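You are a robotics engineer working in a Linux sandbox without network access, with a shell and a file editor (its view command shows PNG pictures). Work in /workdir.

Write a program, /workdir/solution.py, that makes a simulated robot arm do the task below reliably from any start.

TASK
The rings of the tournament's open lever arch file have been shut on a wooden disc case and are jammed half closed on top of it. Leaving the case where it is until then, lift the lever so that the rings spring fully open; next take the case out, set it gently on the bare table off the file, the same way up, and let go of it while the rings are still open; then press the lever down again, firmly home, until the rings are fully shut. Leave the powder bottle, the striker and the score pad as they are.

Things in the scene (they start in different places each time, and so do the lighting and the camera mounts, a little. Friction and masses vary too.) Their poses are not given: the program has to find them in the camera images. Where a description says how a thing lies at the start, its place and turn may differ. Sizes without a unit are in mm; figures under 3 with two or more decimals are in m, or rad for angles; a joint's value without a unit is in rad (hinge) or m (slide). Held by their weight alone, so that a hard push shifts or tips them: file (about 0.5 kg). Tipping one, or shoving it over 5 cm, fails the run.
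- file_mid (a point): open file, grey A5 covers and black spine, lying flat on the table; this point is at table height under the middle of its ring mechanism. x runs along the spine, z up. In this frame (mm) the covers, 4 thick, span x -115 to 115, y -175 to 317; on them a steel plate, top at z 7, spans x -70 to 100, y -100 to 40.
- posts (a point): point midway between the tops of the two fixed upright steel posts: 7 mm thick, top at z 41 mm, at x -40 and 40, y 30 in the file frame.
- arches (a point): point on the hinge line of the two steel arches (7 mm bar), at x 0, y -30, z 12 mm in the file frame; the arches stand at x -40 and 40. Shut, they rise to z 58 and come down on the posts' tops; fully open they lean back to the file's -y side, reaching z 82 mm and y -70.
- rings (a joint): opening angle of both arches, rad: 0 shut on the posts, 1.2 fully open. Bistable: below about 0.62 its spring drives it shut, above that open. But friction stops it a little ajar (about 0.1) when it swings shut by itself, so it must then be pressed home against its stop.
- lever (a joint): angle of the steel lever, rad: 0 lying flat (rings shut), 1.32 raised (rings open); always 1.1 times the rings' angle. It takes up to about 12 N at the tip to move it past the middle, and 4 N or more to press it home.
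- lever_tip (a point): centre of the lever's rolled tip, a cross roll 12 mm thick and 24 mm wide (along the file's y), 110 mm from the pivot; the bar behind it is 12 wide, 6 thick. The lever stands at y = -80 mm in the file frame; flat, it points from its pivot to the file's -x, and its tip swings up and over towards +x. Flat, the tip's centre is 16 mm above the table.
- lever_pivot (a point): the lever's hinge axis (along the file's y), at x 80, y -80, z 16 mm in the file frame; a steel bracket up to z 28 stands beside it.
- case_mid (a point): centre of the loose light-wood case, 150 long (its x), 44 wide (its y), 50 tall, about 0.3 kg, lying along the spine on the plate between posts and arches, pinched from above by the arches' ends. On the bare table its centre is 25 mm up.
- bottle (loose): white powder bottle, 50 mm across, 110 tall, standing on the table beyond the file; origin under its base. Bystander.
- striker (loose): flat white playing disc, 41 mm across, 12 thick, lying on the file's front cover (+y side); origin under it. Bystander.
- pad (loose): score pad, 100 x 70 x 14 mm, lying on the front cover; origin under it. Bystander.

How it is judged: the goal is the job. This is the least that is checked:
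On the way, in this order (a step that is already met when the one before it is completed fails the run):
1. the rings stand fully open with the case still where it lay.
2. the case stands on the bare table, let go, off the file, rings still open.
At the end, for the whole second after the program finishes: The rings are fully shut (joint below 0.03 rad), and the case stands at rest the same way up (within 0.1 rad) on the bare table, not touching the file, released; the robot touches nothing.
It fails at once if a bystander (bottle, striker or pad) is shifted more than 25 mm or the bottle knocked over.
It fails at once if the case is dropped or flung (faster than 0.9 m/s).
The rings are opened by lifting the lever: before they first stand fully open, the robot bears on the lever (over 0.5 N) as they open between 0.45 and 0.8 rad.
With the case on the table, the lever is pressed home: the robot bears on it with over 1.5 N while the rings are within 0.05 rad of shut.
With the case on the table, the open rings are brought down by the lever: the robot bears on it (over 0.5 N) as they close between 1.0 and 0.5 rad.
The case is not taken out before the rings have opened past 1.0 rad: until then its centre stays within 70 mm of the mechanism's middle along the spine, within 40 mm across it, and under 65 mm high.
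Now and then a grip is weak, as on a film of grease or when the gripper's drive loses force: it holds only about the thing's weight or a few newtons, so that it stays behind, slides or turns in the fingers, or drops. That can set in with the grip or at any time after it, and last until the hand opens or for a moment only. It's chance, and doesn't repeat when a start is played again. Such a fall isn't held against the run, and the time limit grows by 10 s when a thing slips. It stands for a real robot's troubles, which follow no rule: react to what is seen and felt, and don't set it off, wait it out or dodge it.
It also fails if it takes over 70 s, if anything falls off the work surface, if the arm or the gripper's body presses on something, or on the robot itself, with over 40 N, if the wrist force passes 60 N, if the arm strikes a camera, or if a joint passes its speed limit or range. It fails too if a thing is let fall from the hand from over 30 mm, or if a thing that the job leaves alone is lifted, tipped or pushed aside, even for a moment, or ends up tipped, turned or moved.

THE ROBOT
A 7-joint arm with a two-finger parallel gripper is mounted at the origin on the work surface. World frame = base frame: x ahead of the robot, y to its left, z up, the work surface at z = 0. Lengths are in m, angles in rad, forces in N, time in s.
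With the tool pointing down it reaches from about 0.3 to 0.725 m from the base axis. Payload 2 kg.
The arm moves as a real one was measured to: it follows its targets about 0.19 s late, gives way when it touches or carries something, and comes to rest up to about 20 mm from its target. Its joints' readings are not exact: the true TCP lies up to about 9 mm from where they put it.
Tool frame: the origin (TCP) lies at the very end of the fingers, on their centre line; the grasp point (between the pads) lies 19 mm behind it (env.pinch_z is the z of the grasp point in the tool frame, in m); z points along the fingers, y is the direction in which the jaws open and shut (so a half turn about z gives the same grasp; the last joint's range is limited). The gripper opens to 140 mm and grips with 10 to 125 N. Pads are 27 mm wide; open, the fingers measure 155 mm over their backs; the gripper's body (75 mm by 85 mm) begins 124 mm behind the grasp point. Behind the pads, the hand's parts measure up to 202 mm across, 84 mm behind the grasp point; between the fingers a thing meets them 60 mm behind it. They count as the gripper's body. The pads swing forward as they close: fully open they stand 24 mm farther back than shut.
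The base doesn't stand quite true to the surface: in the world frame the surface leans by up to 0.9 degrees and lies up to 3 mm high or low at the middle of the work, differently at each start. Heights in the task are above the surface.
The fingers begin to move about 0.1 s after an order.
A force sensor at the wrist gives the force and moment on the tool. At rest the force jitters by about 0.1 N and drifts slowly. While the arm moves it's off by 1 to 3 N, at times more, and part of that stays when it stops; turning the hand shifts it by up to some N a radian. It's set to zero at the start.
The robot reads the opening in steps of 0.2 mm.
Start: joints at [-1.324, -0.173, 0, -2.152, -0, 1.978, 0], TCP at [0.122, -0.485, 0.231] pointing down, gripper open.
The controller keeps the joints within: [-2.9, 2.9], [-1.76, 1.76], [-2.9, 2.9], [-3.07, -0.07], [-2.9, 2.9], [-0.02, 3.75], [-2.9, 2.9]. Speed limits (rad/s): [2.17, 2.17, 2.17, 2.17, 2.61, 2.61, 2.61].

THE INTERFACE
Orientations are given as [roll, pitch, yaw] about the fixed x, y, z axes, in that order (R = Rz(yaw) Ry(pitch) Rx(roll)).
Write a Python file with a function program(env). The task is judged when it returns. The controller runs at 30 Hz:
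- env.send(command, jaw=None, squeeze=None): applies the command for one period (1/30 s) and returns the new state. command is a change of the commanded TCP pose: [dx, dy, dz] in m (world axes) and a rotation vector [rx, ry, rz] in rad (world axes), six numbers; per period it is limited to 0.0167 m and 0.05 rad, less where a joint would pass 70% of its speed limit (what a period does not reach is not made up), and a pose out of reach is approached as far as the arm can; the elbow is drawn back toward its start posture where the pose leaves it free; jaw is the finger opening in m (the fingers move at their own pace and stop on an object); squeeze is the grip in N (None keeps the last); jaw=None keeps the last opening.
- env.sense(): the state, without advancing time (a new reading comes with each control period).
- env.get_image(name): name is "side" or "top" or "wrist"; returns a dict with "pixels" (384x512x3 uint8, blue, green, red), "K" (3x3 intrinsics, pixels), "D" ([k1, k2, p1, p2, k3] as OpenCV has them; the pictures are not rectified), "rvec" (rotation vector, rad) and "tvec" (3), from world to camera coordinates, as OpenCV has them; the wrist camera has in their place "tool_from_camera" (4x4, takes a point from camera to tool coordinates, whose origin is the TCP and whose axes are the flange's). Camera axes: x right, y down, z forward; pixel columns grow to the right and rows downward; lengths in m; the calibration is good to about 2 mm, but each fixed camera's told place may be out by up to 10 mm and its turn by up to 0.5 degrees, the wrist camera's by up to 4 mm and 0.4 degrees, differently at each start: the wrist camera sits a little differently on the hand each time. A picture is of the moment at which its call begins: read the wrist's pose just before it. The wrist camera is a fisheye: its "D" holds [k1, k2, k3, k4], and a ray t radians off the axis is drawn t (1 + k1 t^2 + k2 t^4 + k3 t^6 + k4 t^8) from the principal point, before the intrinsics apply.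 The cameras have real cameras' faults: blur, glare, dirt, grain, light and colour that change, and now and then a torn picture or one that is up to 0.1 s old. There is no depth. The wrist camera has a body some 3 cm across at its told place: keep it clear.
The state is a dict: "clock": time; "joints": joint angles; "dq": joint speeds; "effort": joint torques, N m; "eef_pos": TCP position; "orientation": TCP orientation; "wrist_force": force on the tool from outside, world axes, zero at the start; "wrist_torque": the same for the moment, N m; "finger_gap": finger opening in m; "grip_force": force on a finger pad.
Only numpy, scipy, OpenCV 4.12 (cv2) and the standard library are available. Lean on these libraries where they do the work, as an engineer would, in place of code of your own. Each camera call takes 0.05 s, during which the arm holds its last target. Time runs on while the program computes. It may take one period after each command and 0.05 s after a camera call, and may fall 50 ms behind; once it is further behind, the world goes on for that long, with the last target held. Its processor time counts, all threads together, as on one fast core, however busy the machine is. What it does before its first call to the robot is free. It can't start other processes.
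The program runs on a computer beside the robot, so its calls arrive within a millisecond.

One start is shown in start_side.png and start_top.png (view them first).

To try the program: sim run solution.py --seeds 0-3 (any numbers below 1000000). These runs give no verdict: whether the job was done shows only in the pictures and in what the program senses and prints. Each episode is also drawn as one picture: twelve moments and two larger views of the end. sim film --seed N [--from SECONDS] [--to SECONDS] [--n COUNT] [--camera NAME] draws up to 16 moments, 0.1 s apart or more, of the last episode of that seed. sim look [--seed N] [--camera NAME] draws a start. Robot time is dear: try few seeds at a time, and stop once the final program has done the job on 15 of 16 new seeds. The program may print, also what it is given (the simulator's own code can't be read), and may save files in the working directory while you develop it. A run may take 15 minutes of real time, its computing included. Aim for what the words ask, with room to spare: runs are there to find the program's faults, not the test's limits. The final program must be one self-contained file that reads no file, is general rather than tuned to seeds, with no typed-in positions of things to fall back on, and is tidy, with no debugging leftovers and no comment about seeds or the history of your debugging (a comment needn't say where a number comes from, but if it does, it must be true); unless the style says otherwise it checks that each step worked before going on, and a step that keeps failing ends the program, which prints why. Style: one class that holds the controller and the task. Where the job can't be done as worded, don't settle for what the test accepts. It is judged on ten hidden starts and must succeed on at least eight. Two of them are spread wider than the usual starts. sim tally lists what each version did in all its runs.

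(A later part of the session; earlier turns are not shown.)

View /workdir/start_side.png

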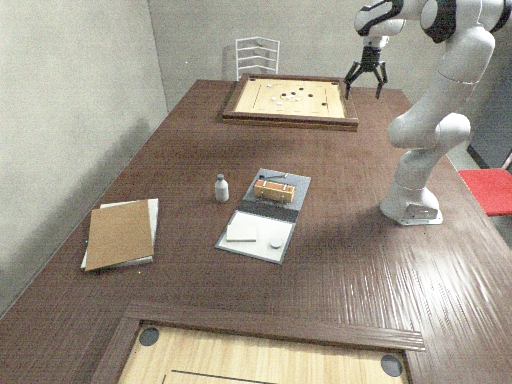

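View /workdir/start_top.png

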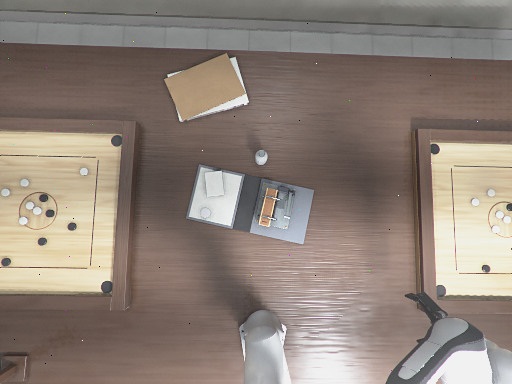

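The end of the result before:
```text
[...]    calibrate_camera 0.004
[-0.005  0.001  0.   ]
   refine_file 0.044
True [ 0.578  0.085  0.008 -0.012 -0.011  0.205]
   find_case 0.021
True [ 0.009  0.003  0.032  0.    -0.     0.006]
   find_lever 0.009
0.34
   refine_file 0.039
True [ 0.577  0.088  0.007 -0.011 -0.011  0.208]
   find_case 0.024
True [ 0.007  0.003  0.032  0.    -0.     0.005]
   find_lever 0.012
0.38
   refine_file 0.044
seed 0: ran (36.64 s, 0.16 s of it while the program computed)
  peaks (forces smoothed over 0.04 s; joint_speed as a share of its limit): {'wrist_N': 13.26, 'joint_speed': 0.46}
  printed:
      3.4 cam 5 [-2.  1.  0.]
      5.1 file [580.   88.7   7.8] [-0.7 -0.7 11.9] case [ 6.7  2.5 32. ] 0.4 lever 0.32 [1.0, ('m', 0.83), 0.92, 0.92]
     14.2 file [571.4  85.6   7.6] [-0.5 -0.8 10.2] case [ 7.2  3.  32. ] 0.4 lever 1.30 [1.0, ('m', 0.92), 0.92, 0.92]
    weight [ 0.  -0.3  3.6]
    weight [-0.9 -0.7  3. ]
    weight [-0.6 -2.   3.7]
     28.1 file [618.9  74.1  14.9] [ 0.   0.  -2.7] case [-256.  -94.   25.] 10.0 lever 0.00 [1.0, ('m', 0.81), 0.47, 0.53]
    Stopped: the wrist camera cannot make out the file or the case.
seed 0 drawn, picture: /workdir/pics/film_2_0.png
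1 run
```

```bash
cd /workdir; python3 dev/tr.py 0 4.5 28 4
```

View /workdir/pics/film_2_0.png

```text
[('swing_lever', 5.1, 12.2), ('carry_case', 14.2, 28.1)]
 4.53 [  30.9  -24.0  160.3] e [  -0.9    4.0   -0.3] c [  -4.1    2.0    3.0] F [  -0.9   -0.0   -0.2] 139.9 0
 4.66 [  30.7  -24.7  159.7] e [  -0.7    4.7    0.3] c [  -3.9    2.7    3.6] F [  -0.9   -0.5   -0.1] 139.9 0
 4.79 [  30.4  -24.8  159.1] e [  -0.4    4.8    0.9] c [  -3.7    2.8    4.2] F [  -1.2   -0.4   -0.0] 139.9 0
 4.92 [  30.2  -24.8  158.5] e [  -0.2    4.8    1.5] c [  -3.5    2.8    4.7] F [  -1.0   -0.4    0.0] 139.9 0
 5.06 [  30.0  -24.8  158.1] e [  -0.0    4.8    1.9] c [  -3.3    2.8    5.2] F [  -1.0   -0.4   -0.1] 139.9 0
 5.34 [  31.2  -17.2  149.2] e [  -2.9   -0.1    2.3] c [  -4.1    1.5   10.2] F [  -1.0   -0.5   -0.3] 134.1 0
 5.47 [  31.4  -16.2  151.2] e [ -12.4  -12.2    0.1] c [ -14.2  -11.4    7.8] F [  -1.1    0.5   -0.5] 101.0 0
 5.61 [  27.5  -24.7  153.0] e [ -24.0  -22.1   -2.3] c [ -28.3  -21.9    4.0] F [  -0.5    0.6    0.8] 67.7 0
 5.74 [  16.1  -40.4  152.0] e [ -28.1  -24.8   -1.9] c [ -34.7  -24.9    4.2] F [   0.2   -0.7    1.2] 46.1 0
 5.88 [  -1.1  -59.9  150.7] e [ -20.2  -16.4   -0.9] c [ -28.5  -17.4    5.5] F [  -0.5   -1.3    0.2] 46.1 0
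 6.01 [ -17.1  -76.8  151.2] e [  -7.4   -3.2   -1.5] c [ -15.3   -2.3    4.5] F [  -0.7   -1.3    0.8] 46.1 0
 6.14 [ -26.3  -83.9  152.1] e [   1.8    3.9   -7.4] c [  -3.9    7.8   -2.9] F [  -1.9   -1.0    0.4] 46.1 0
 6.28 [ -28.2  -82.4  149.8] e [   3.7    2.4  -19.8] c [   0.4    7.1  -16.4] F [  -2.1   -0.6    1.0] 46.1 0
 6.41 [ -28.7  -80.0  141.0] e [   4.3   -0.0  -34.8] c [   1.9    3.8  -33.4] F [  -1.4   -0.5    0.9] 46.1 0
 6.54 [ -29.1  -78.1  122.7] e [   4.7   -1.9  -36.1] c [   3.1    0.7  -37.9] F [  -2.9   -0.7    1.0] 46.1 0
 6.67 [ -29.4  -77.3   97.3] e [   5.0   -2.7  -20.4] c [   4.7   -1.1  -24.0] F [  -1.2   -0.8    0.3] 46.1 0
 6.81 [ -29.3  -77.5   76.3] e [   4.9   -2.5   -0.7] c [   6.8   -2.1   -1.3] F [  -1.3   -1.0   -1.2] 46.1 0
 6.94 [ -28.3  -77.6   68.5] e [   3.9   -2.4    7.1] c [   7.7   -3.1   12.0] F [  -1.0   -0.4   -0.7] 46.1 0
 7.08 [ -25.7  -77.5   70.4] e [   1.3   -2.5    5.2] c [   6.0   -4.6   13.4] F [  -1.4   -0.5    0.1] 46.1 0
 7.21 [ -21.7  -77.7   74.2] e [  -2.7   -2.3    1.4] c [  -0.3   -5.7    9.9] F [  -1.2    0.2    0.7] 46.1 0
 7.34 [ -20.3  -78.9   76.1] e [  -4.1   -1.1   -0.5] c [  -4.7   -5.1    6.9] F [  -0.9   -0.4    0.1] 46.1 0
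 7.47 [ -20.6  -80.4   76.1] e [  -3.8    0.4   -0.5] c [  -6.5   -3.1    6.5] F [  -1.2   -0.0   -0.1] 46.1 0
 7.61 [ -21.1  -80.9   76.0] e [  -3.3    0.9   -0.3] c [  -7.7   -1.8    6.4] F [  -0.8   -0.3   -0.2] 46.1 0
 7.74 [ -22.8  -80.3   75.5] e [  -1.6    0.3    0.1] c [  -6.7   -2.1    7.0] F [  -1.2   -0.1   -0.1] 46.1 0
 7.88 [ -24.0  -79.8   75.1] e [  -0.5   -0.2    0.3] c [  -5.5   -3.0    7.6] F [  -0.8   -0.1   -0.0] 46.1 0
 8.01 [ -24.4  -79.9   75.0] e [  -0.1   -0.1   -2.2] c [  -4.9   -2.9    5.4] F [  -1.1   -0.3   -0.0] 46.1 0
 8.14 [ -24.5  -80.6   75.0] e [   0.1    0.6   -8.1] c [  -4.7   -2.0   -0.9] F [  -1.0   -0.3    0.1] 46.1 0
 8.28 [ -24.8  -80.9   74.6] e [   0.4    0.9  -14.2] c [  -4.3   -1.0  -10.3] F [  -1.0   -0.3    0.4] 46.1 0
 8.41 [ -27.1  -80.4   70.0] e [   2.7    0.4  -16.2] c [  -0.7   -1.3  -17.1] F [  -1.3   -0.9    1.1] 46.1 0
 8.54 [ -29.4  -79.6   60.5] e [   5.0   -0.4  -13.2] c [   4.9   -2.5  -16.2] F [  -1.6    0.1    0.4] 46.1 0
 8.68 [ -27.7  -79.6   49.4] e [   3.3   -0.4   -8.1] c [   4.6   -2.9  -10.3] F [  -1.3   -1.5   -0.8] 46.1 0
 8.81 [ -26.1  -79.8   40.8] e [   1.7   -0.2   -2.1] c [   3.3   -2.8   -2.5] F [  -0.2   -0.5   -0.5] 46.1 0
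 8.94 [ -25.2  -80.0   37.2] e [   0.7   -0.0    1.4] c [   2.5   -2.5    2.3] F [  -1.4   -0.5   -0.7] 46.1 0
 9.07 [ -24.1  -80.2   37.3] e [  -0.3    0.2    1.3] c [   1.1   -2.2    2.8] F [  -1.2   -0.6    0.4] 46.1 0
 9.21 [ -23.5  -80.2   37.4] e [  -0.9    0.2    1.2] c [   0.4   -2.1    2.8] F [  -1.2   -0.5    0.0] 46.1 0
 9.34 [ -23.1  -78.9   37.5] e [  -1.3   -1.1    1.1] c [  -0.1   -3.5    2.7] F [  -1.2    1.7    0.8] 22.4 27
 9.47 [ -23.1  -78.9   37.5] e [  -1.3   -1.1    1.1] c [  -0.1   -3.4    2.7] F [  -1.1    0.5    0.9] 22.4 27
 9.61 [ -23.1  -78.9   37.5] e [   0.1   -0.0    0.4] c [   0.5   -3.2    2.2] F [  -1.0    0.5    0.7] 22.4 27
 9.74 [ -23.1  -78.9   37.5] e [   1.2    0.0    3.5] c [   0.9   -3.8    5.8] F [  -1.2    0.5    0.8] 22.4 27
 9.88 [ -23.1  -78.9   37.5] e [   3.6    0.0    9.4] c [   4.4   -3.2   12.3] F [  -1.1    0.6    0.7] 22.4 27
10.01 [ -22.8  -79.0   37.8] e [   6.5    0.0   15.8] c [   8.6   -3.2   22.5] F [  -1.9    0.6   -2.4] 22.4 26
10.14 [ -22.4  -79.0   38.6] e [   9.7    0.1   21.4] c [  14.6   -3.1   35.3] F [  -2.7    0.7   -7.0] 22.4 26
10.28 [ -20.8  -79.2   42.6] e [  12.1    0.2   23.5] c [  20.5   -2.8   45.2] F [  -2.8    0.7  -12.0] 22.4 26
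10.41 [ -16.7  -79.5   50.9] e [  12.4    0.5   21.0] c [  24.1   -2.2   48.4] F [  -2.8    0.1  -13.4] 22.4 26
10.54 [  -9.6  -79.9   61.9] e [  10.1    1.0   15.6] c [  23.2   -1.3   45.6] F [  -2.3   -0.3  -11.0] 22.4 26
10.68 [   0.0  -80.3   73.9] e [   5.6    1.4    8.8] c [  17.5   -0.2   38.3] F [  -2.0   -0.7   -8.2] 22.4 26
10.81 [  12.1  -80.4   85.5] e [  -1.0    1.5    2.1] c [   6.3    0.6   28.2] F [   0.4   -1.0   -7.8] 22.4 25
10.94 [  19.7  -80.8   94.2] e [  -2.8    1.8   -2.1] c [  -1.6    1.7   19.4] F [   3.0   -0.9   -8.0] 22.4 25
11.07 [  19.5  -81.3   98.5] e [   3.5    2.4   -2.4] c [   3.7    3.4   15.6] F [   2.0   -0.7   -7.3] 22.4 25
11.21 [  20.9  -81.6  100.6] e [   8.5    2.7   -0.7] c [  10.6    4.9   15.4] F [   0.6   -0.5   -6.9] 22.4 25
11.34 [  24.7  -81.8  102.2] e [  11.2    2.9    0.9] c [  15.4    6.4   16.3] F [  -0.5   -1.7   -5.8] 22.4 25
11.47 [  29.5  -82.1  104.1] e [  11.6    3.2    1.3] c [  18.3    8.0   16.3] F [  -1.4   -2.7   -6.6] 22.4 25
11.61 [  34.3  -82.3  105.6] e [   9.1    3.4    0.5] c [  19.0    9.9   15.6] F [  -2.8   -3.0   -5.2] 22.4 25
11.74 [  38.1  -82.4  106.7] e [   5.4    3.5   -0.5] c [  18.1   11.9   14.4] F [  -3.7   -3.7   -4.2] 22.4 25
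11.88 [  40.8  -81.7  107.1] e [   2.7    2.8   -0.8] c [  16.5   12.7   13.6] F [  -4.1   -3.5   -4.4] 22.4 25
12.01 [  41.9  -80.9  107.1] e [   1.6    1.9   -0.8] c [  15.8   12.7   13.1] F [  -3.0   -3.9   -4.6] 22.4 25
12.14 [  42.0  -80.8  107.1] e [   1.5    1.9   -0.8] c [  15.9   12.8   13.0] F [  -3.2   -3.8   -4.6] 22.4 25
12.28 [  47.1  -76.2  110.9] e [  -1.9   -1.4   -1.3] c [  11.7    8.5   12.9] F [  -1.3   -0.4   -0.3] 40.0 0
12.41 [  52.6  -72.9  115.6] e [  -7.4   -4.7   -0.6] c [   0.5    1.3    9.0] F [  -1.9   -1.4   -1.7] 40.0 2
12.54 [  53.6  -74.4  117.3] e [  -8.4   -3.2   10.2] c [  -4.3    1.8   17.6] F [  -1.1    0.2   -0.1] 40.0 0
12.68 [  52.9  -75.1  121.7] e [  -7.7   -2.5   20.2] c [  -5.5    2.2   29.8] F [  -1.5    0.1   -0.8] 40.0 0
12.81 [  52.8  -76.0  133.1] e [  -7.6   -1.6   16.0] c [  -7.5    2.8   29.9] F [  -1.3   -0.3   -0.8] 40.0 0
12.94 [  52.3  -76.6  148.0] e [  -7.4   -0.0    2.1] c [ -10.8    4.1   15.9] F [  -1.0   -0.5   -0.0] 40.0 0
13.07 [  50.1  -76.4  157.5] e [  -7.4    8.2   -5.9] c [ -13.0   11.9    2.5] F [  -1.0   -1.0    1.0] 62.4 0
13.21 [  48.6  -73.7  158.4] e [ -10.3   22.1   -3.8] c [ -17.0   27.1    1.0] F [  -1.0   -1.4    1.2] 95.7 0
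13.34 [  44.5  -62.0  154.0] e [ -11.1   29.2    3.8] c [ -18.8   36.6   10.8] F [  -0.7   -1.7   -0.5] 129.0 0
13.47 [  39.4  -40.0  153.9] e [  -8.8   17.7    5.7] c [ -17.5   26.1   15.7] F [  -0.9    0.0   -0.2] 139.9 0
13.61 [  34.6  -19.4  160.0] e [  -4.6   -0.6   -0.0] c [ -14.5    5.4   10.1] F [  -1.1    1.3   -0.8] 139.9 0
13.74 [  29.4  -11.8  165.9] e [   0.6   -8.2   -5.9] c [  -9.2   -2.2    4.2] F [  -1.5    1.1    0.5] 139.9 0
13.88 [  25.9  -12.2  167.8] e [   4.1   -7.8   -7.8] c [  -5.7   -1.8    2.3] F [  -1.8   -0.5    0.5] 139.9 0
14.01 [  24.3  -12.5  167.0] e [   5.7   -7.5   -7.0] c [  -4.2   -1.5    3.1] F [  -1.6   -0.3    0.6] 139.9 0
14.14 [  23.5  -12.7  166.2] e [   6.5   -7.3   -6.2] c [  -3.3   -1.3    3.9] F [  -1.0   -0.1    0.1] 139.9 0
14.43 [  33.1  -10.6  166.1] e [   5.1   -5.4   -5.7] c [   4.1   -7.8   -2.2] F [  -1.2   -0.1   -0.1] 139.9 0
14.56 [  34.7  -14.1  165.7] e [  -4.6    3.2   -3.9] c [  -3.6    0.7   -3.0] F [  -0.7   -0.3    0.2] 109.3 0
14.69 [  34.3  -15.0  162.5] e [ -17.1   12.0    1.8] c [ -18.1   11.8    3.1] F [  -1.0   -0.9    0.1] 76.0 0
14.82 [  27.9  -10.8  158.3] e [ -18.9   12.7    7.5] c [ -24.3   15.7   12.6] F [  -0.8   -0.8   -0.1] 70.0 0
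14.96 [  17.2   -2.1  160.3] e [ -10.0    5.1    5.8] c [ -18.7    9.7   13.8] F [  -1.4   -1.3   -1.0] 70.0 0
15.09 [   8.0    5.0  167.4] e [  -0.8   -1.9   -5.8] c [  -8.1   -0.4    0.6] F [  -2.0    0.5    0.2] 70.0 0
15.22 [   4.2    5.6  169.9] e [   3.0   -2.6  -22.2] c [  -1.8   -2.8  -19.8] F [  -1.5    0.1    1.3] 70.0 0
15.36 [   2.9    5.1  160.2] e [   4.3   -2.1  -35.5] c [   0.9   -2.5  -35.9] F [  -1.3   -0.3    0.5] 70.0 0
15.49 [   1.9    4.6  139.6] e [   5.2   -1.5  -35.6] c [   3.1   -1.9  -37.3] F [  -0.8   -0.1    1.8] 70.0 0
15.62 [   1.8    4.5  113.5] e [   5.4   -1.5  -20.9] c [   4.5   -2.1  -23.4] F [  -0.4   -1.4    0.1] 70.0 0
15.76 [   2.3    4.6   92.8] e [   4.9   -1.5   -2.8] c [   6.0   -2.8   -2.6] F [  -0.0   -0.9   -1.4] 70.0 0
15.89 [   3.5    4.3   84.7] e [   3.7   -1.3    5.3] c [   6.5   -3.2    9.6] F [  -0.5   -0.2   -1.3] 70.0 0
16.02 [   5.1    4.0   85.7] e [   2.1   -1.0    4.3] c [   6.0   -3.3   11.3] F [  -1.2   -0.4   -0.1] 70.0 0
16.16 [   7.6    3.8   87.9] e [  -0.4   -0.8    2.1] c [   2.9   -3.5   10.0] F [  -0.9   -0.4   -0.0] 70.0 0
16.29 [   9.4    3.7   89.5] e [  -2.2   -0.6    0.5] c [  -0.6   -3.7    8.2] F [  -0.9   -0.7    0.0] 70.0 0
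16.43 [   9.7    3.6   89.7] e [  -2.5   -0.5    0.3] c [  -2.4   -3.8    7.9] F [  -1.3   -0.5    0.1] 70.0 0
16.56 [   9.6    3.5   89.7] e [  -2.5   -0.5    0.3] c [  -3.7   -4.0    8.0] F [  -1.2   -0.3   -0.0] 70.0 0
16.69 [   9.6    3.4   89.7] e [  -2.5   -0.4    0.3] c [  -5.0   -4.2    8.2] F [  -1.2   -0.3   -0.0] 70.0 0
16.82 [   9.2    3.2   89.6] e [  -2.0   -0.2    0.4] c [  -5.7   -4.0    8.5] F [  -1.0   -0.2    0.1] 70.0 0
16.96 [   7.9    3.0   89.3] e [  -0.7    0.0    0.6] c [  -4.6   -3.7    9.1] F [  -0.9   -0.6   -0.1] 70.0 0
17.09 [   7.2    2.9   89.3] e [  -0.0    0.1   -3.2] c [  -3.6   -3.6    5.8] F [  -1.1   -0.5    0.3] 70.0 0
17.23 [   7.2    2.9   89.3] e [   0.0    0.2  -12.0] c [  -3.6   -3.5   -3.6] F [  -1.1   -0.4    0.1] 70.0 0
17.36 [   6.7    2.8   88.1] e [   0.5    0.2  -21.3] c [  -3.0   -3.3  -17.3] F [  -1.3   -0.4    0.5] 70.0 0
17.49 [   3.3    2.7   80.0] e [   3.9    0.3  -23.9] c [   2.3   -3.1  -25.2] F [  -1.1    0.0   -0.1] 70.0 0
17.62 [   3.1    2.5   65.1] e [   4.1    0.5  -19.5] c [   4.6   -2.6  -22.3] F [  -1.0    0.8   -0.8] 70.0 0
17.76 [   4.2    2.4   48.7] e [   2.9    0.6  -13.6] c [   4.1   -2.3  -14.7] F [  -2.2   -0.2   -0.5] 70.0 0
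17.89 [   5.1    2.6   36.3] e [   2.1    0.4   -8.8] c [   3.7   -2.3   -8.0] F [  -0.4    0.2   -0.4] 70.0 0
18.02 [   6.0    2.8   28.9] e [   1.2    0.3   -3.9] c [   3.2   -2.5   -3.4] F [  -1.6    0.4   -0.2] 70.0 0
18.16 [   6.8    2.8   25.5] e [   0.4    0.2   -0.5] c [   2.4   -2.4   -0.5] F [  -1.3   -0.4   -0.3] 70.0 0
18.29 [   7.2    2.8   24.8] e [  -0.0    0.3    0.2] c [   1.9   -2.3    0.2] F [  -1.2   -0.6   -0.1] 70.0 0
18.43 [   7.6    2.7   24.8] e [  -0.4    0.3    0.2] c [   1.6   -2.3    0.1] F [  -1.1   -0.4    0.3] 70.0 0
18.56 [   7.7    2.7   24.9] e [  -0.5    0.4    0.1] c [   1.5   -2.3    0.1] F [  -1.2   -0.5    0.1] 64.1 0
18.69 [   8.9    2.7   26.0] e [  -1.7    0.3   -1.0] c [   0.3   -2.3   -1.0] F [  -0.8    0.0   -0.6] 42.2 52
18.82 [   8.5    2.6   25.3] e [  -1.3    0.4   -0.4] c [   0.7   -2.2   -0.4] F [  -1.1   -0.3    1.9] 42.2 52
18.96 [   8.5    2.7   25.3] e [  -1.3   -0.0    0.6] c [  -0.6   -2.4    0.4] F [  -1.1   -0.2    1.9] 42.2 52
19.09 [   8.5    2.6   25.3] e [  -1.3   -1.7    4.8] c [  -1.3   -3.8    4.5] F [  -1.2    0.1    1.9] 42.2 52
19.23 [   8.5    2.4   25.4] e [  -1.3   -3.9   10.8] c [  -1.9   -6.6   12.3] F [  -1.1    1.0    1.2] 42.2 52
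19.36 [   8.6    2.3   25.6] e [  -1.4   -5.1   14.0] c [  -2.6   -9.6   20.8] F [  -0.9    2.1   -2.9] 42.2 52
19.49 [   8.7    2.1   26.7] e [  -1.5   -5.1   13.3] c [  -3.6  -12.6   27.9] F [  -1.2    3.4   -4.7] 42.2 52
19.62 [   8.2    1.8   31.7] e [  -1.0   -4.8    8.3] c [  -3.6  -15.1   27.9] F [  -0.7    4.7   -5.1] 42.2 52
19.76 [   7.4    0.6   38.9] e [  -0.2   -3.6    1.1] c [  -2.8  -16.2   20.1] F [  -1.6    3.9   -4.2] 42.2 52
19.89 [   7.6   -9.1   44.3] e [  -0.4    6.1   -4.3] c [  -3.2   -2.5   10.9] F [  -1.5    0.5   -4.9] 42.2 51
20.02 [   6.5  -10.3   43.8] e [   0.7    7.3   -3.8] c [  -1.6    4.2    9.0] F [  -0.5    0.8   -5.1] 42.2 52
20.16 [   6.1   -9.8   43.7] e [   1.1    6.8   -3.7] c [  -0.5    7.4    7.2] F [  -0.9   -0.1   -4.1] 42.2 52
20.29 [   6.1   -8.4   43.6] e [   1.1    5.4   -3.6] c [  -0.2    7.6    6.4] F [  -1.2   -0.4   -3.2] 42.2 52
20.43 [   5.9   -6.5   43.0] e [   1.3    3.5   -3.0] c [   0.0    5.6    6.9] F [  -1.2   -0.2   -3.3] 42.2 52
20.56 [   5.7   -5.7   42.5] e [   0.8    2.7   -2.5] c [   0.2    3.7    7.3] F [  -1.1   -0.3   -3.5] 42.2 52
20.69 [   5.6   -5.7   42.3] e [  -4.6    2.7   -2.3] c [  -4.5    5.1    6.3] F [  -0.9   -0.4   -3.5] 42.2 52
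20.82 [   4.6   -5.7   41.6] e [ -14.4    2.7   -1.6] c [ -15.2    6.1    6.3] F [  -0.9   -0.5   -3.1] 42.2 52
20.96 [  -2.2   -5.4   37.4] e [ -19.6    2.4    2.6] c [ -23.0    6.6   12.1] F [  -0.4   -1.0   -3.5] 42.2 52
21.09 [ -12.4   -4.4   34.9] e [ -21.5    1.4    5.1] c [ -26.9    5.8   17.8] F [   0.1   -0.0   -2.7] 42.2 52
21.23 [ -26.3   -3.6   36.6] e [ -19.6    0.6    3.4] c [ -26.9    4.9   16.7] F [   0.5   -0.8   -3.6] 42.2 54
21.36 [ -34.7   -2.6   38.2] e [ -23.2   -0.4    1.8] c [ -33.5    3.4   14.7] F [   3.6    0.7   -7.1] 42.2 54
21.49 [ -47.3   -2.0   38.9] e [ -22.6   -1.0    1.1] c [ -35.3    2.3   14.5] F [   3.5    0.8   -6.1] 42.2 54
21.62 [ -61.8   -1.5   40.0] e [ -20.1   -1.5   -0.0] c [ -33.8    1.2   12.9] F [   3.2    1.3   -5.8] 42.2 54
21.76 [ -75.5   -1.0   41.1] e [ -18.5   -2.0   -1.1] c [ -32.4   -0.0   11.1] F [   3.2    1.0   -4.5] 42.2 54
21.89 [ -88.7   -0.9   41.5] e [ -17.3   -2.1   -1.5] c [ -31.6   -0.8    9.9] F [   4.0   -0.8   -4.6] 42.2 55
22.02 [-101.9   -0.8   41.7] e [ -16.1   -2.2   -1.7] c [ -30.2   -1.6    9.3] F [   3.0    0.3   -4.0] 42.2 55
22.16 [-114.3   -0.8   41.7] e [ -14.5   -2.2   -1.7] c [ -28.6   -2.3    8.7] F [   2.9   -0.4   -4.4] 42.2 55
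22.29 [-126.1   -0.9   41.8] e [  -8.2   -2.1   -1.8] c [ -22.6   -3.0    7.9] F [   2.7   -0.1   -3.8] 42.2 55
22.43 [-135.7   -1.0   41.9] e [   0.7   -2.0   -1.9] c [ -12.4   -3.8    6.8] F [   2.1    0.7   -4.4] 42.2 55
22.56 [-140.4   -1.3   41.9] e [   5.4   -1.7   -1.9] c [  -4.1   -4.4    5.7] F [   1.6    0.2   -3.9] 42.2 55
22.69 [-140.5   -1.4   41.9] e [   5.5   -1.6   -1.9] c [  -0.8   -5.2    4.8] F [   1.8    0.2   -3.9] 42.2 55
22.82 [-140.4   -1.4   41.9] e [   5.4   -1.6   -1.9] c [   2.0   -6.0    3.7] F [   1.8    0.5   -4.1] 42.2 55
22.96 [-140.3   -1.5   42.0] e [   5.3   -1.5   -2.0] c [   4.8   -6.7    2.6] F [   1.4    0.8   -4.1] 42.2 55
23.09 [-140.1   -1.6   41.8] e [   5.1   -1.4   -1.8] c [   7.2   -7.3    1.8] F [   0.7    0.5   -3.0] 42.2 54
23.23 [-139.9   -2.0   41.4] e [   4.9   -1.0   -1.4] c [   8.3   -7.3    1.7] F [  -0.2    0.7   -2.6] 42.2 52
23.36 [-139.9   -2.5   40.3] e [   4.9   -0.5   -0.3] c [   8.4   -6.7    2.8] F [  -0.2    0.3   -2.6] 42.2 52
23.49 [-140.0   -3.0   39.5] e [   5.0   -0.0    0.5] c [   8.4   -6.2    3.7] F [  -0.3    0.2   -2.6] 42.2 52
23.62 [-140.0   -3.1   39.2] e [   5.0    0.1    0.8] c [   8.4   -6.1    4.0] F [  -0.1    0.0   -2.7] 42.2 52
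23.76 [-140.0   -3.1   39.2] e [   1.8   -1.9    0.8] c [   7.8   -7.3    5.7] F [  -0.6    0.0   -2.7] 42.2 52
23.89 [-140.0   -3.5   39.2] e [  -7.8   -7.6    0.8] c [  -0.1  -13.1    6.0] F [  -0.4    0.4   -3.1] 42.2 52
24.02 [-140.3   -6.1   39.0] e [ -23.0  -14.8    1.0] c [ -18.2  -21.8    6.4] F [   0.6    2.0   -3.3] 42.2 54
24.16 [-142.3  -12.7   38.5] e [ -37.7  -18.8    1.5] c [ -40.3  -27.8    7.5] F [   4.4    4.6   -2.7] 42.2 55
24.29 [-155.2  -23.6   38.6] e [ -41.6  -18.5    1.4] c [ -51.1  -29.0    7.5] F [   6.4    3.5   -3.3] 42.2 55
24.43 [-178.4  -38.4   38.6] e [ -33.9  -13.5    1.4] c [ -44.1  -22.8    7.8] F [   2.4    2.7   -2.9] 42.2 54
24.56 [-201.9  -51.3   38.6] e [ -20.0   -6.7    1.4] c [ -28.9  -14.2    8.1] F [   0.9   -0.0   -2.8] 42.2 54
24.69 [-218.3  -57.3   38.9] e [  -6.7   -2.7    1.1] c [ -14.5   -9.9    8.2] F [   1.0    1.3   -4.4] 42.2 53
24.82 [-226.3  -58.4   39.1] e [   1.3   -1.6    0.9] c [  -4.8   -9.9    8.5] F [   0.8    0.4   -6.4] 42.2 53
24.96 [-227.6  -58.6   39.4] e [   2.6   -1.4    0.6] c [  -1.4  -10.7    8.4] F [   2.1    0.7   -6.4] 42.2 53
25.09 [-227.6  -58.7   39.4] e [   2.6   -1.3    0.6] c [  -0.0  -11.3    8.6] F [   2.3    0.8   -5.9] 42.2 53
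25.23 [-227.6  -58.7   39.4] e [   2.6   -1.3    0.6] c [   1.4  -12.0    8.9] F [   2.2    0.9   -5.8] 42.2 53
25.36 [-227.6  -58.9   39.5] e [   2.6   -1.1    0.5] c [   2.7  -12.4    9.2] F [   1.8    1.1   -5.1] 42.2 53
25.49 [-227.5  -59.8   39.6] e [   2.5   -0.2    0.4] c [   3.9  -11.5    9.2] F [   0.3    1.0   -3.7] 42.2 52
25.62 [-227.5  -60.2   39.7] e [   2.5    0.2    0.3] c [   3.9  -11.2    9.2] F [  -0.2    1.4   -3.4] 42.2 52
25.76 [-227.5  -60.2   39.7] e [   2.5    0.2   -0.2] c [   4.9  -10.7    8.7] F [  -0.3    1.5   -3.3] 42.2 52
25.89 [-227.5  -60.2   39.7] e [   2.3    0.2   -2.7] c [   6.0  -10.7    6.4] F [  -0.5    1.1   -3.6] 42.2 52
26.02 [-227.5  -60.2   39.7] e [   2.0    0.1   -6.0] c [   6.9  -10.6    2.0] F [  -0.7    1.0   -3.6] 42.2 52
26.16 [-227.6  -60.2   39.3] e [   1.9    0.1   -8.9] c [   7.9  -10.6   -3.8] F [  -0.3    0.8   -1.7] 42.2 52
26.29 [-227.2  -60.3   38.6] e [   1.3    0.2  -11.5] c [   8.0  -10.4  -10.6] F [  -2.5    1.9    4.5] 42.2 53
26.43 [-226.6  -60.1   38.5] e [  -0.6   -0.2    0.2] c [   5.1  -10.9    4.6] F [  -3.8    2.8    7.1] 42.2 53
26.56 [-226.2  -60.3   38.7] e [  -1.1   -0.0   -0.1] c [   4.7  -10.7    4.4] F [  -1.2    1.6    0.4] 56.3 1
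26.69 [-225.6  -61.8   39.3] e [  -0.3    0.6    0.7] c [   5.4   -9.9    4.9] F [  -0.7    1.1   -0.3] 70.0 1
26.82 [-224.6  -62.1   39.9] e [  -1.3    0.9    7.6] c [   3.7   -8.9   11.3] F [  -1.7    0.7   -0.4] 70.0 0
26.96 [-222.7  -62.7   41.4] e [  -3.3    1.5   21.1] c [   0.3   -7.7   26.3] F [  -1.6    0.6   -0.9] 70.0 0
27.09 [-222.0  -63.0   48.7] e [  -3.9    1.8   33.5] c [  -1.7   -6.9   42.9] F [  -0.6   -0.1   -1.9] 70.0 0
27.23 [-220.8  -63.7   67.4] e [  -5.2    2.5   34.5] c [  -4.0   -5.7   46.9] F [  -1.6   -0.7   -0.5] 70.0 0
27.36 [-218.8  -64.9   92.9] e [  -7.1    3.7   28.7] c [  -8.1   -3.3   39.8] F [  -0.4    0.4   -1.1] 70.0 0
27.49 [-219.9  -65.1  116.6] e [  -6.0    3.9   21.9] c [  -8.1   -2.1   31.0] F [  -1.2    0.1    1.1] 70.0 0
27.62 [-222.2  -64.8  134.8] e [  -3.8    3.6   13.1] c [  -6.0   -1.7   21.9] F [  -1.3    0.2    0.8] 70.0 0
27.76 [-223.4  -64.7  146.9] e [  -2.5    3.5    3.1] c [  -5.1   -0.8   11.8] F [  -1.4    0.0    0.4] 70.0 0
27.89 [-224.0  -64.7  152.0] e [  -2.0    3.5   -2.0] c [  -4.6   -0.7    6.7] F [  -1.1   -0.4    0.7] 84.0 0
```

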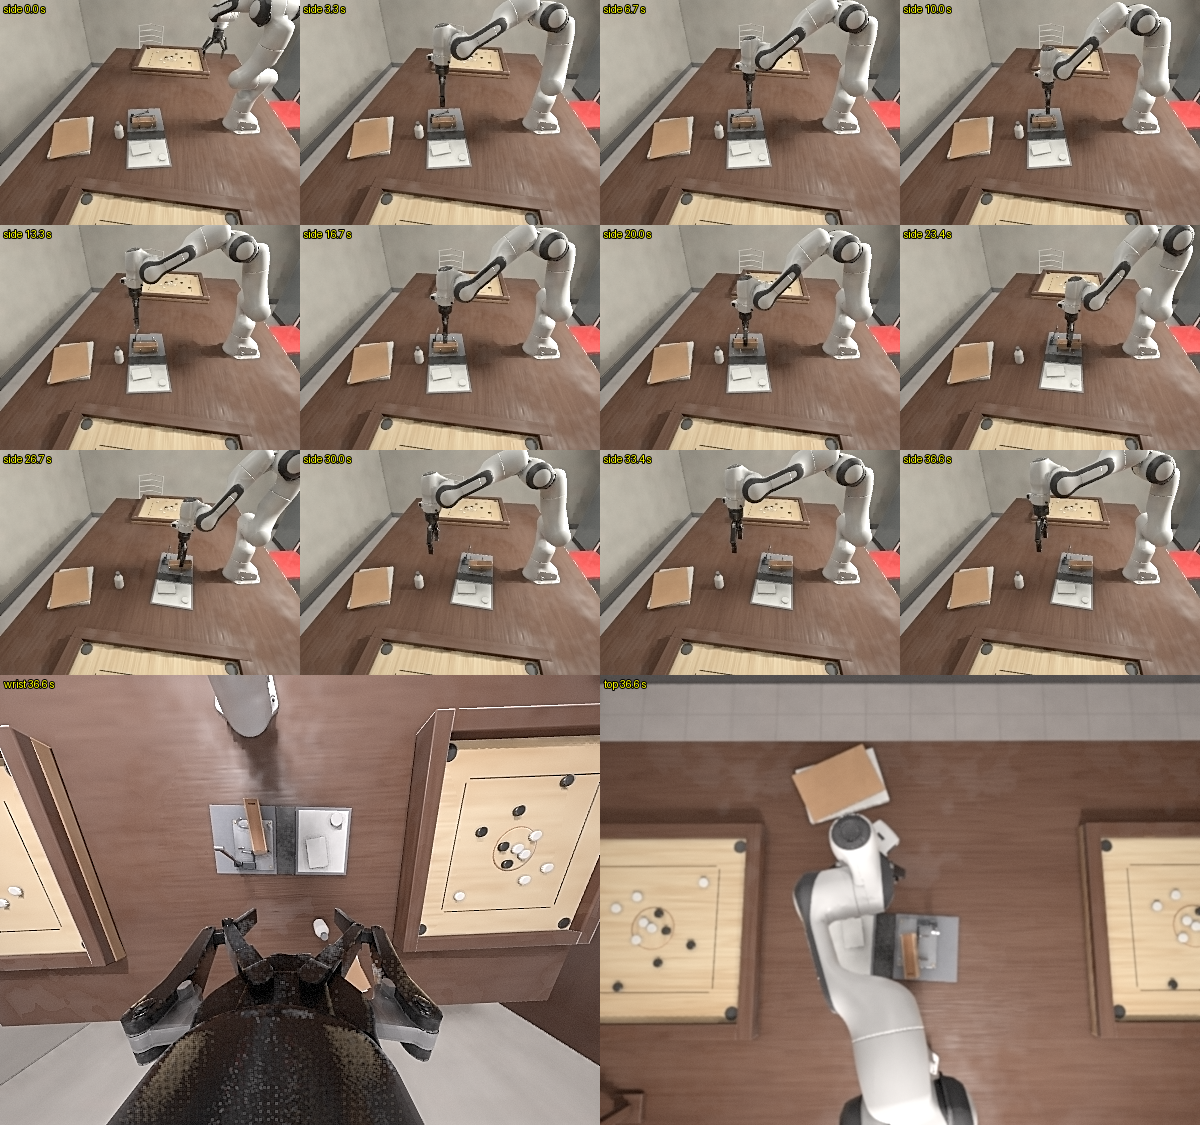

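```bash
cd /workdir; sim film --seed 0 --from 9.9 --to 12.6 --n 12 --camera side;  sim film --seed 0 --from 9.9 --to 12.6 --n 12 --camera wrist; python3 -c "
import cv2,glob
for f in sorted(glob.glob('pics/film*')): print(f,cv2.imread(f).shape)"
```

```text
picture: /workdir/pics/part_0_0.png
picture: /workdir/pics/part_1_0.png
pics/film_1_0.png (1125, 1200, 3)
pics/film_2_0.png (1125, 1200, 3)
```

View /workdir/pics/part_0_0.png

View /workdir/pics/part_1_0.png

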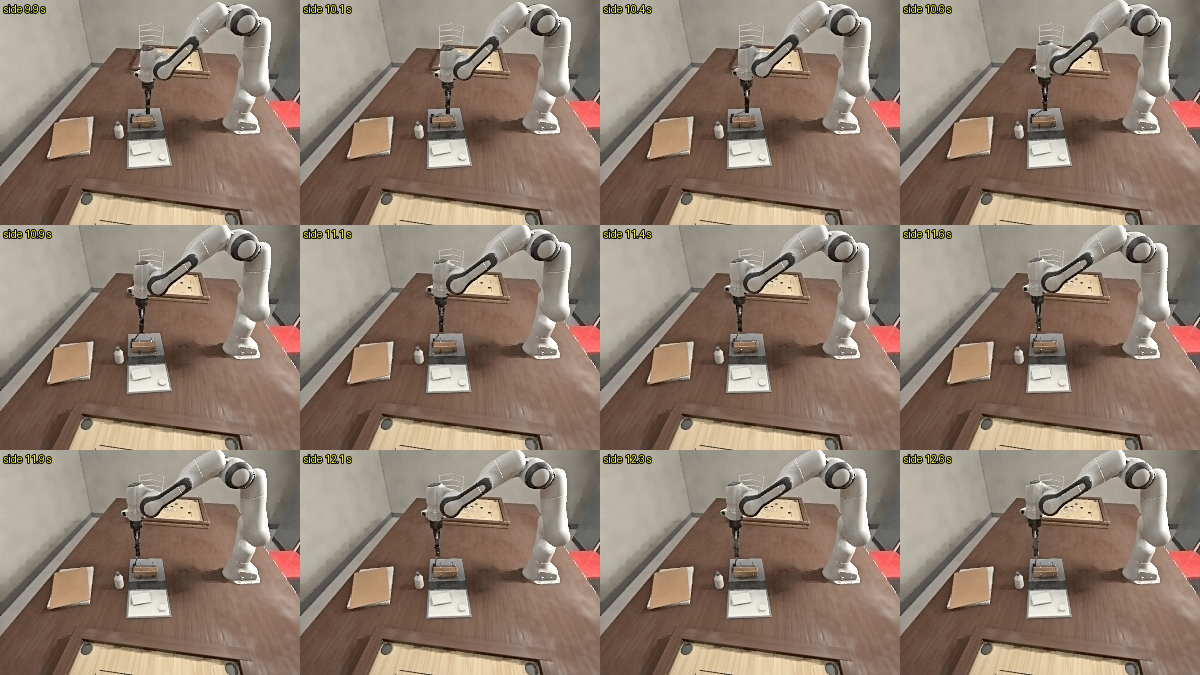

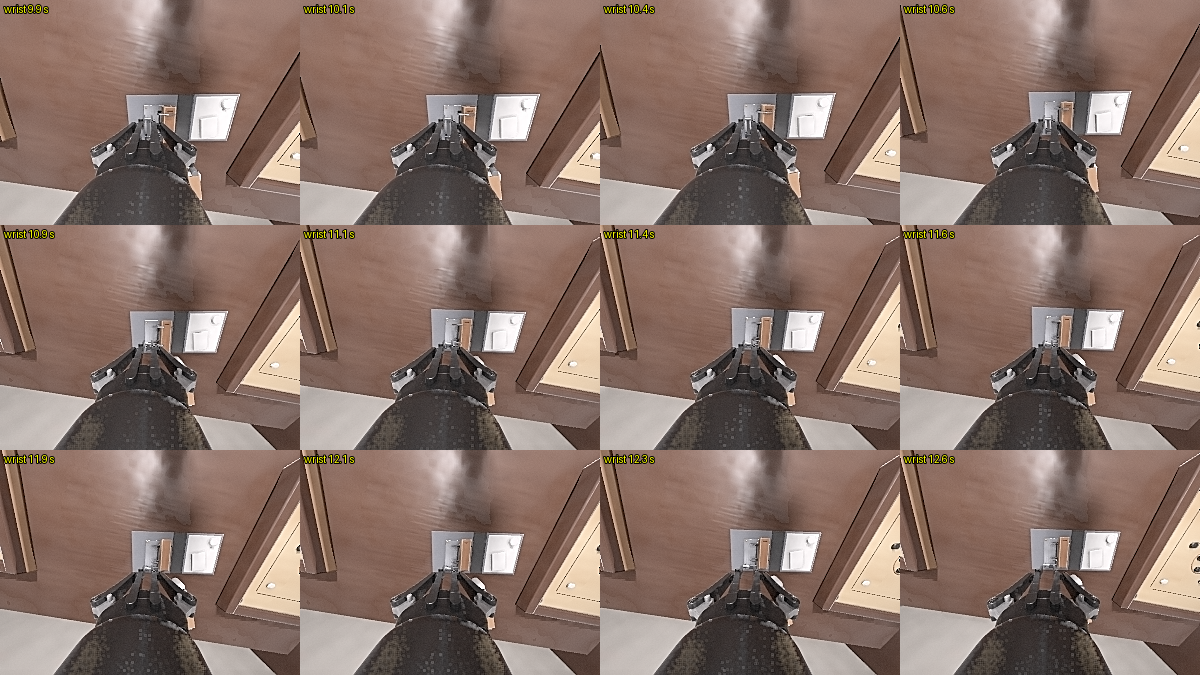

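```bash
cd /workdir; cp solution.py dev/exp2.py; cat >> dev/exp2.py <<'E'

def program(env):
    np.set_printoptions(precision=1,suppress=True,linewidth=200,formatter={'float':lambda x:f'{x:5.1f}'})
    t=LeverArchTask(env); t.approach(); print(t.camera_shift*1e3)
    def H(a,pitch):
        return t.file@t.shifted(t.pose(t.roll_centre(a)),np.r_[0,0,0,0,pitch,0])@POINT_DOWN@t.pose([0,0,.012])
    def report(tag,f0,m0):
        t.rest(3); F=t.file.copy(); v=t.look('wrist',1)
        p,sh=t.fit_edges(v,F,t.file_edges(),t.colour_step,(8,3,2),np.array([.01,.01,.01,.05,.05,.03]))
        I=np.linalg.inv(F); c=t.change(np.eye(4),I@p); g=t.transform(I@t.tcp,[0,0,-.012])-PIVOT
        print(tag,f'a={np.arctan2(g[2],-g[0]):.2f} r={np.hypot(g[0],g[2])*1e3:.1f} y={g[1]*1e3:.1f}','F',I[:3,:3]@(t.force()-f0),'M',I[:3,:3]@(t.state['wrist_torque']-m0)*100,'file',c[:3]*1e3,np.degrees(c[3:]),f'{t.gap*1e3:.1f}')
    for sq,k,angs in((10,0,(.42,.5,.6,.7,.8,.9,.7,.5,.38)),(20,1,(.42,.5,.6,.7,.8,.9,.97))):
        print('squeeze',sq,'turn',k,'lever',t.lever); a0=.35
        t.jaw=.046;t.move(t.pose([0,0,.04])@H(a0,k*(a0-.65)));t.settle();t.move(H(a0,k*(a0-.65)),.05);t.settle();t.rest()
        f0=t.force();m0=t.state['wrist_torque'];t.set_jaw(0,sq);report('grip',f0,m0)
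        for a in angs:
            t.follow(lambda s:H(a0+s*(a-a0),k*(a0+s*(a-a0)-.65)),.3);t.settle(.002,.7);a0=a;report(a,f0,m0)
        t.set_jaw(.044);t.halt();t.settle();report('rel',f0,m0);t.rise(.15-t.hand_xyz[2]);t.view_mechanism()
    print('lever',t.lever,t.state['clock'])
E
sim run dev/exp2.py --seeds 1
```

```text
seed 1: ran (47.23 s, 0.15 s of it while the program computed)
  peaks (forces smoothed over 0.04 s; joint_speed as a share of its limit): {'wrist_N': 17.07, 'joint_speed': 0.65}
  printed:
    [ -3.5  -3.5   0.0]
    squeeze 10 turn 0 lever 0.44
    grip a=0.34 r=109.0 y=-2.1 F [ -0.4  -0.3   0.6] M [ -0.0  12.6   5.9] file [ -1.7   3.3   5.0] [  0.4  -1.3   0.0] 23.3
    0.42 a=0.39 r=108.8 y=0.7 F [ -1.0  -2.6 -10.5] M [-84.3  40.0   9.2] file [ -0.9   5.9   6.0] [  0.3  -1.5  -0.3] 23.3
    0.5 a=0.54 r=109.1 y=0.1 F [  1.9  -1.9  -7.5] M [-62.6 -56.2   3.9] file [ -1.5   5.9   5.4] [  0.1  -1.4  -0.4] 23.3
    0.6 a=0.61 r=112.0 y=1.2 F [ -0.4  -0.1  -6.3] M [  4.3  12.1   3.0] file [ -5.5   8.2   4.7] [  0.1  -0.9  -0.2] 23.3
    0.7 a=0.78 r=111.3 y=0.2 F [  1.6   0.7   4.0] M [ 39.5 -44.3   4.6] file [ -6.7   5.4  -0.1] [  1.1  -0.7  -0.1] 23.3
    0.8 a=0.78 r=111.2 y=0.0 F [ -0.5   0.8   4.2] M [ 37.7  23.1   1.2] file [ -6.6   5.2  -0.1] [  1.1  -0.9  -0.2] 23.3
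    0.9 a=0.96 r=110.0 y=-0.7 F [ -0.3   0.2   7.6] M [ 22.2  20.5   5.2] file [ -6.3   4.8  -0.3] [  1.1  -0.9  -0.4] 23.3
    0.7 a=0.59 r=108.8 y=0.6 F [ -4.5   0.6  -3.8] M [ 29.9 158.3  15.7] file [ -1.4   7.0   4.9] [  0.1  -1.3  -0.5] 23.3
    0.5 a=0.52 r=109.5 y=1.0 F [  0.7   2.1  -0.3] M [ 83.8 -21.6   6.0] file [ -2.8   6.6   5.6] [  0.2  -1.5  -0.5] 23.3
    0.38 a=0.34 r=110.4 y=1.7 F [  0.2   4.1  -2.1] M [141.9 -13.3  -1.1] file [ -2.3   7.0   5.5] [  0.3  -1.5  -0.5] 23.3
    rel a=0.35 r=111.1 y=-2.6 F [  0.2  -0.2  -0.0] M [  0.8  -1.2   0.6] file [ -4.6   8.4   4.9] [  0.4  -1.0   0.6] 44.0
    squeeze 20 turn 1 lever 0.44
    grip a=0.36 r=109.9 y=1.8 F [  1.0   0.5  -0.9] M [ 14.1 -25.1   2.0] file [ -2.4   5.2   2.3] [  1.3   0.2   0.6] 22.6
    0.42 a=0.39 r=112.2 y=0.4 F [ -2.0   1.5  -7.9] M [ 48.4  86.1   4.9] file [ -2.9   2.3   2.6] [  1.3  -0.1  -0.9] 22.6
    0.5 a=0.53 r=110.7 y=-1.4 F [ -4.3   0.6  -3.3] M [ 20.6 128.1  15.2] file [ -3.8   2.6   1.9] [  1.0   0.0   0.7] 22.6
    0.6 a=0.63 r=110.2 y=-2.4 F [ -4.5  -3.4   0.1] M [-115.6 102.0  12.2] file [ -3.6   1.5   1.3] [  0.8  -0.1   0.5] 22.6
    0.7 a=0.74 r=109.2 y=-1.1 F [ -2.5  -5.2   3.2] M [-184.3  28.1  26.2] file [ -2.6   2.6   0.9] [  0.6   0.0   0.4] 22.6
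    0.8 a=0.83 r=109.9 y=0.5 F [ -2.0  -4.5   2.3] M [-171.3  -7.4  36.2] file [ -1.8   7.3   5.2] [ -0.8   0.2   0.0] 22.6
    0.9 a=0.94 r=109.4 y=-0.3 F [ -0.1  -5.3   1.9] M [-200.4 -78.2  61.2] file [ -1.2   6.6   5.0] [ -1.0   0.2   0.2] 22.6
    0.97 a=0.99 r=109.2 y=-0.6 F [  1.0  -6.2   1.5] M [-214.9 -129.4  79.3] file [  5.5  13.1  16.1] [ -4.1   1.0   0.9] 22.6
    rel a=1.00 r=109.2 y=2.9 F [ -0.0   0.0  -0.1] M [ -0.8 -134.7  -4.9] file [  5.5  12.6  15.7] [ -4.3   1.2   0.9] 44.0
    lever 1.24 45.7833
seed 1 drawn, picture: /workdir/pics/film_3_1.png
1 run
```

```bash
cd /workdir; cat > dev/lib.py <<'E'
import sys,pickle,time;sys.path.insert(0,'.')
from solution import *
np.set_printoptions(precision=2,suppress=True,linewidth=200)
def load(seed):
    log,views,ev=pickle.load(open(f'dev/logs/s{seed}.pkl','rb'))
    class E:
        def sense(s): return log[0][0]
    for v in views:
        w=v['view'];w.lab=w.lab.astype('f');w.clear=w.clear.astype('f');w.wood=w.lab[...,2]-w.lab[...,1]
    return LeverArchTask(E()),log,views,ev
E
cat > dev/ov.py <<'E'
from lib import *
t,log,views,ev=load(sys.argv[1]);o=[]
for v in [v for v in views if 'file' in v][:2]:
    t.file=v['file'];w=v['view'];im=cv2.resize(v['pix'][140:260,180:310],None,fx=6,fy=6,interpolation=2);raw=im.copy()
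    for e in t.project(w,t.file,np.array(t.mechanism_edges(1.32 if v['lever']>1 else .35))):
        p=((e-[180,140]+.5)*6).astype(int);cv2.line(im,tuple(p[0]),tuple(p[1]),(0,0,255))
    o.append(np.vstack([raw,im]));print(t.lever_scores(w,np.arange(0,1.45,.06)))
cv2.imwrite('dev/m.png',np.hstack(o))
E
python3 dev/ov.py 0
```

View /workdir/dev/m.png

```text
[3.52 3.87 4.26 4.84 5.47 6.17 6.05 5.56 5.04 4.89 4.2  3.8  3.57 3.29 3.19 3.32 3.28 2.89 2.52 2.48 1.56 2.07 2.29 2.37 2.07]
[0.79 0.69 0.64 0.74 0.81 0.98 1.26 1.45 1.64 1.79 1.83 1.8  1.93 1.88 1.86 2.19 2.63 2.95 3.45 4.2  3.66 4.5  4.19 4.59 4.05]
```

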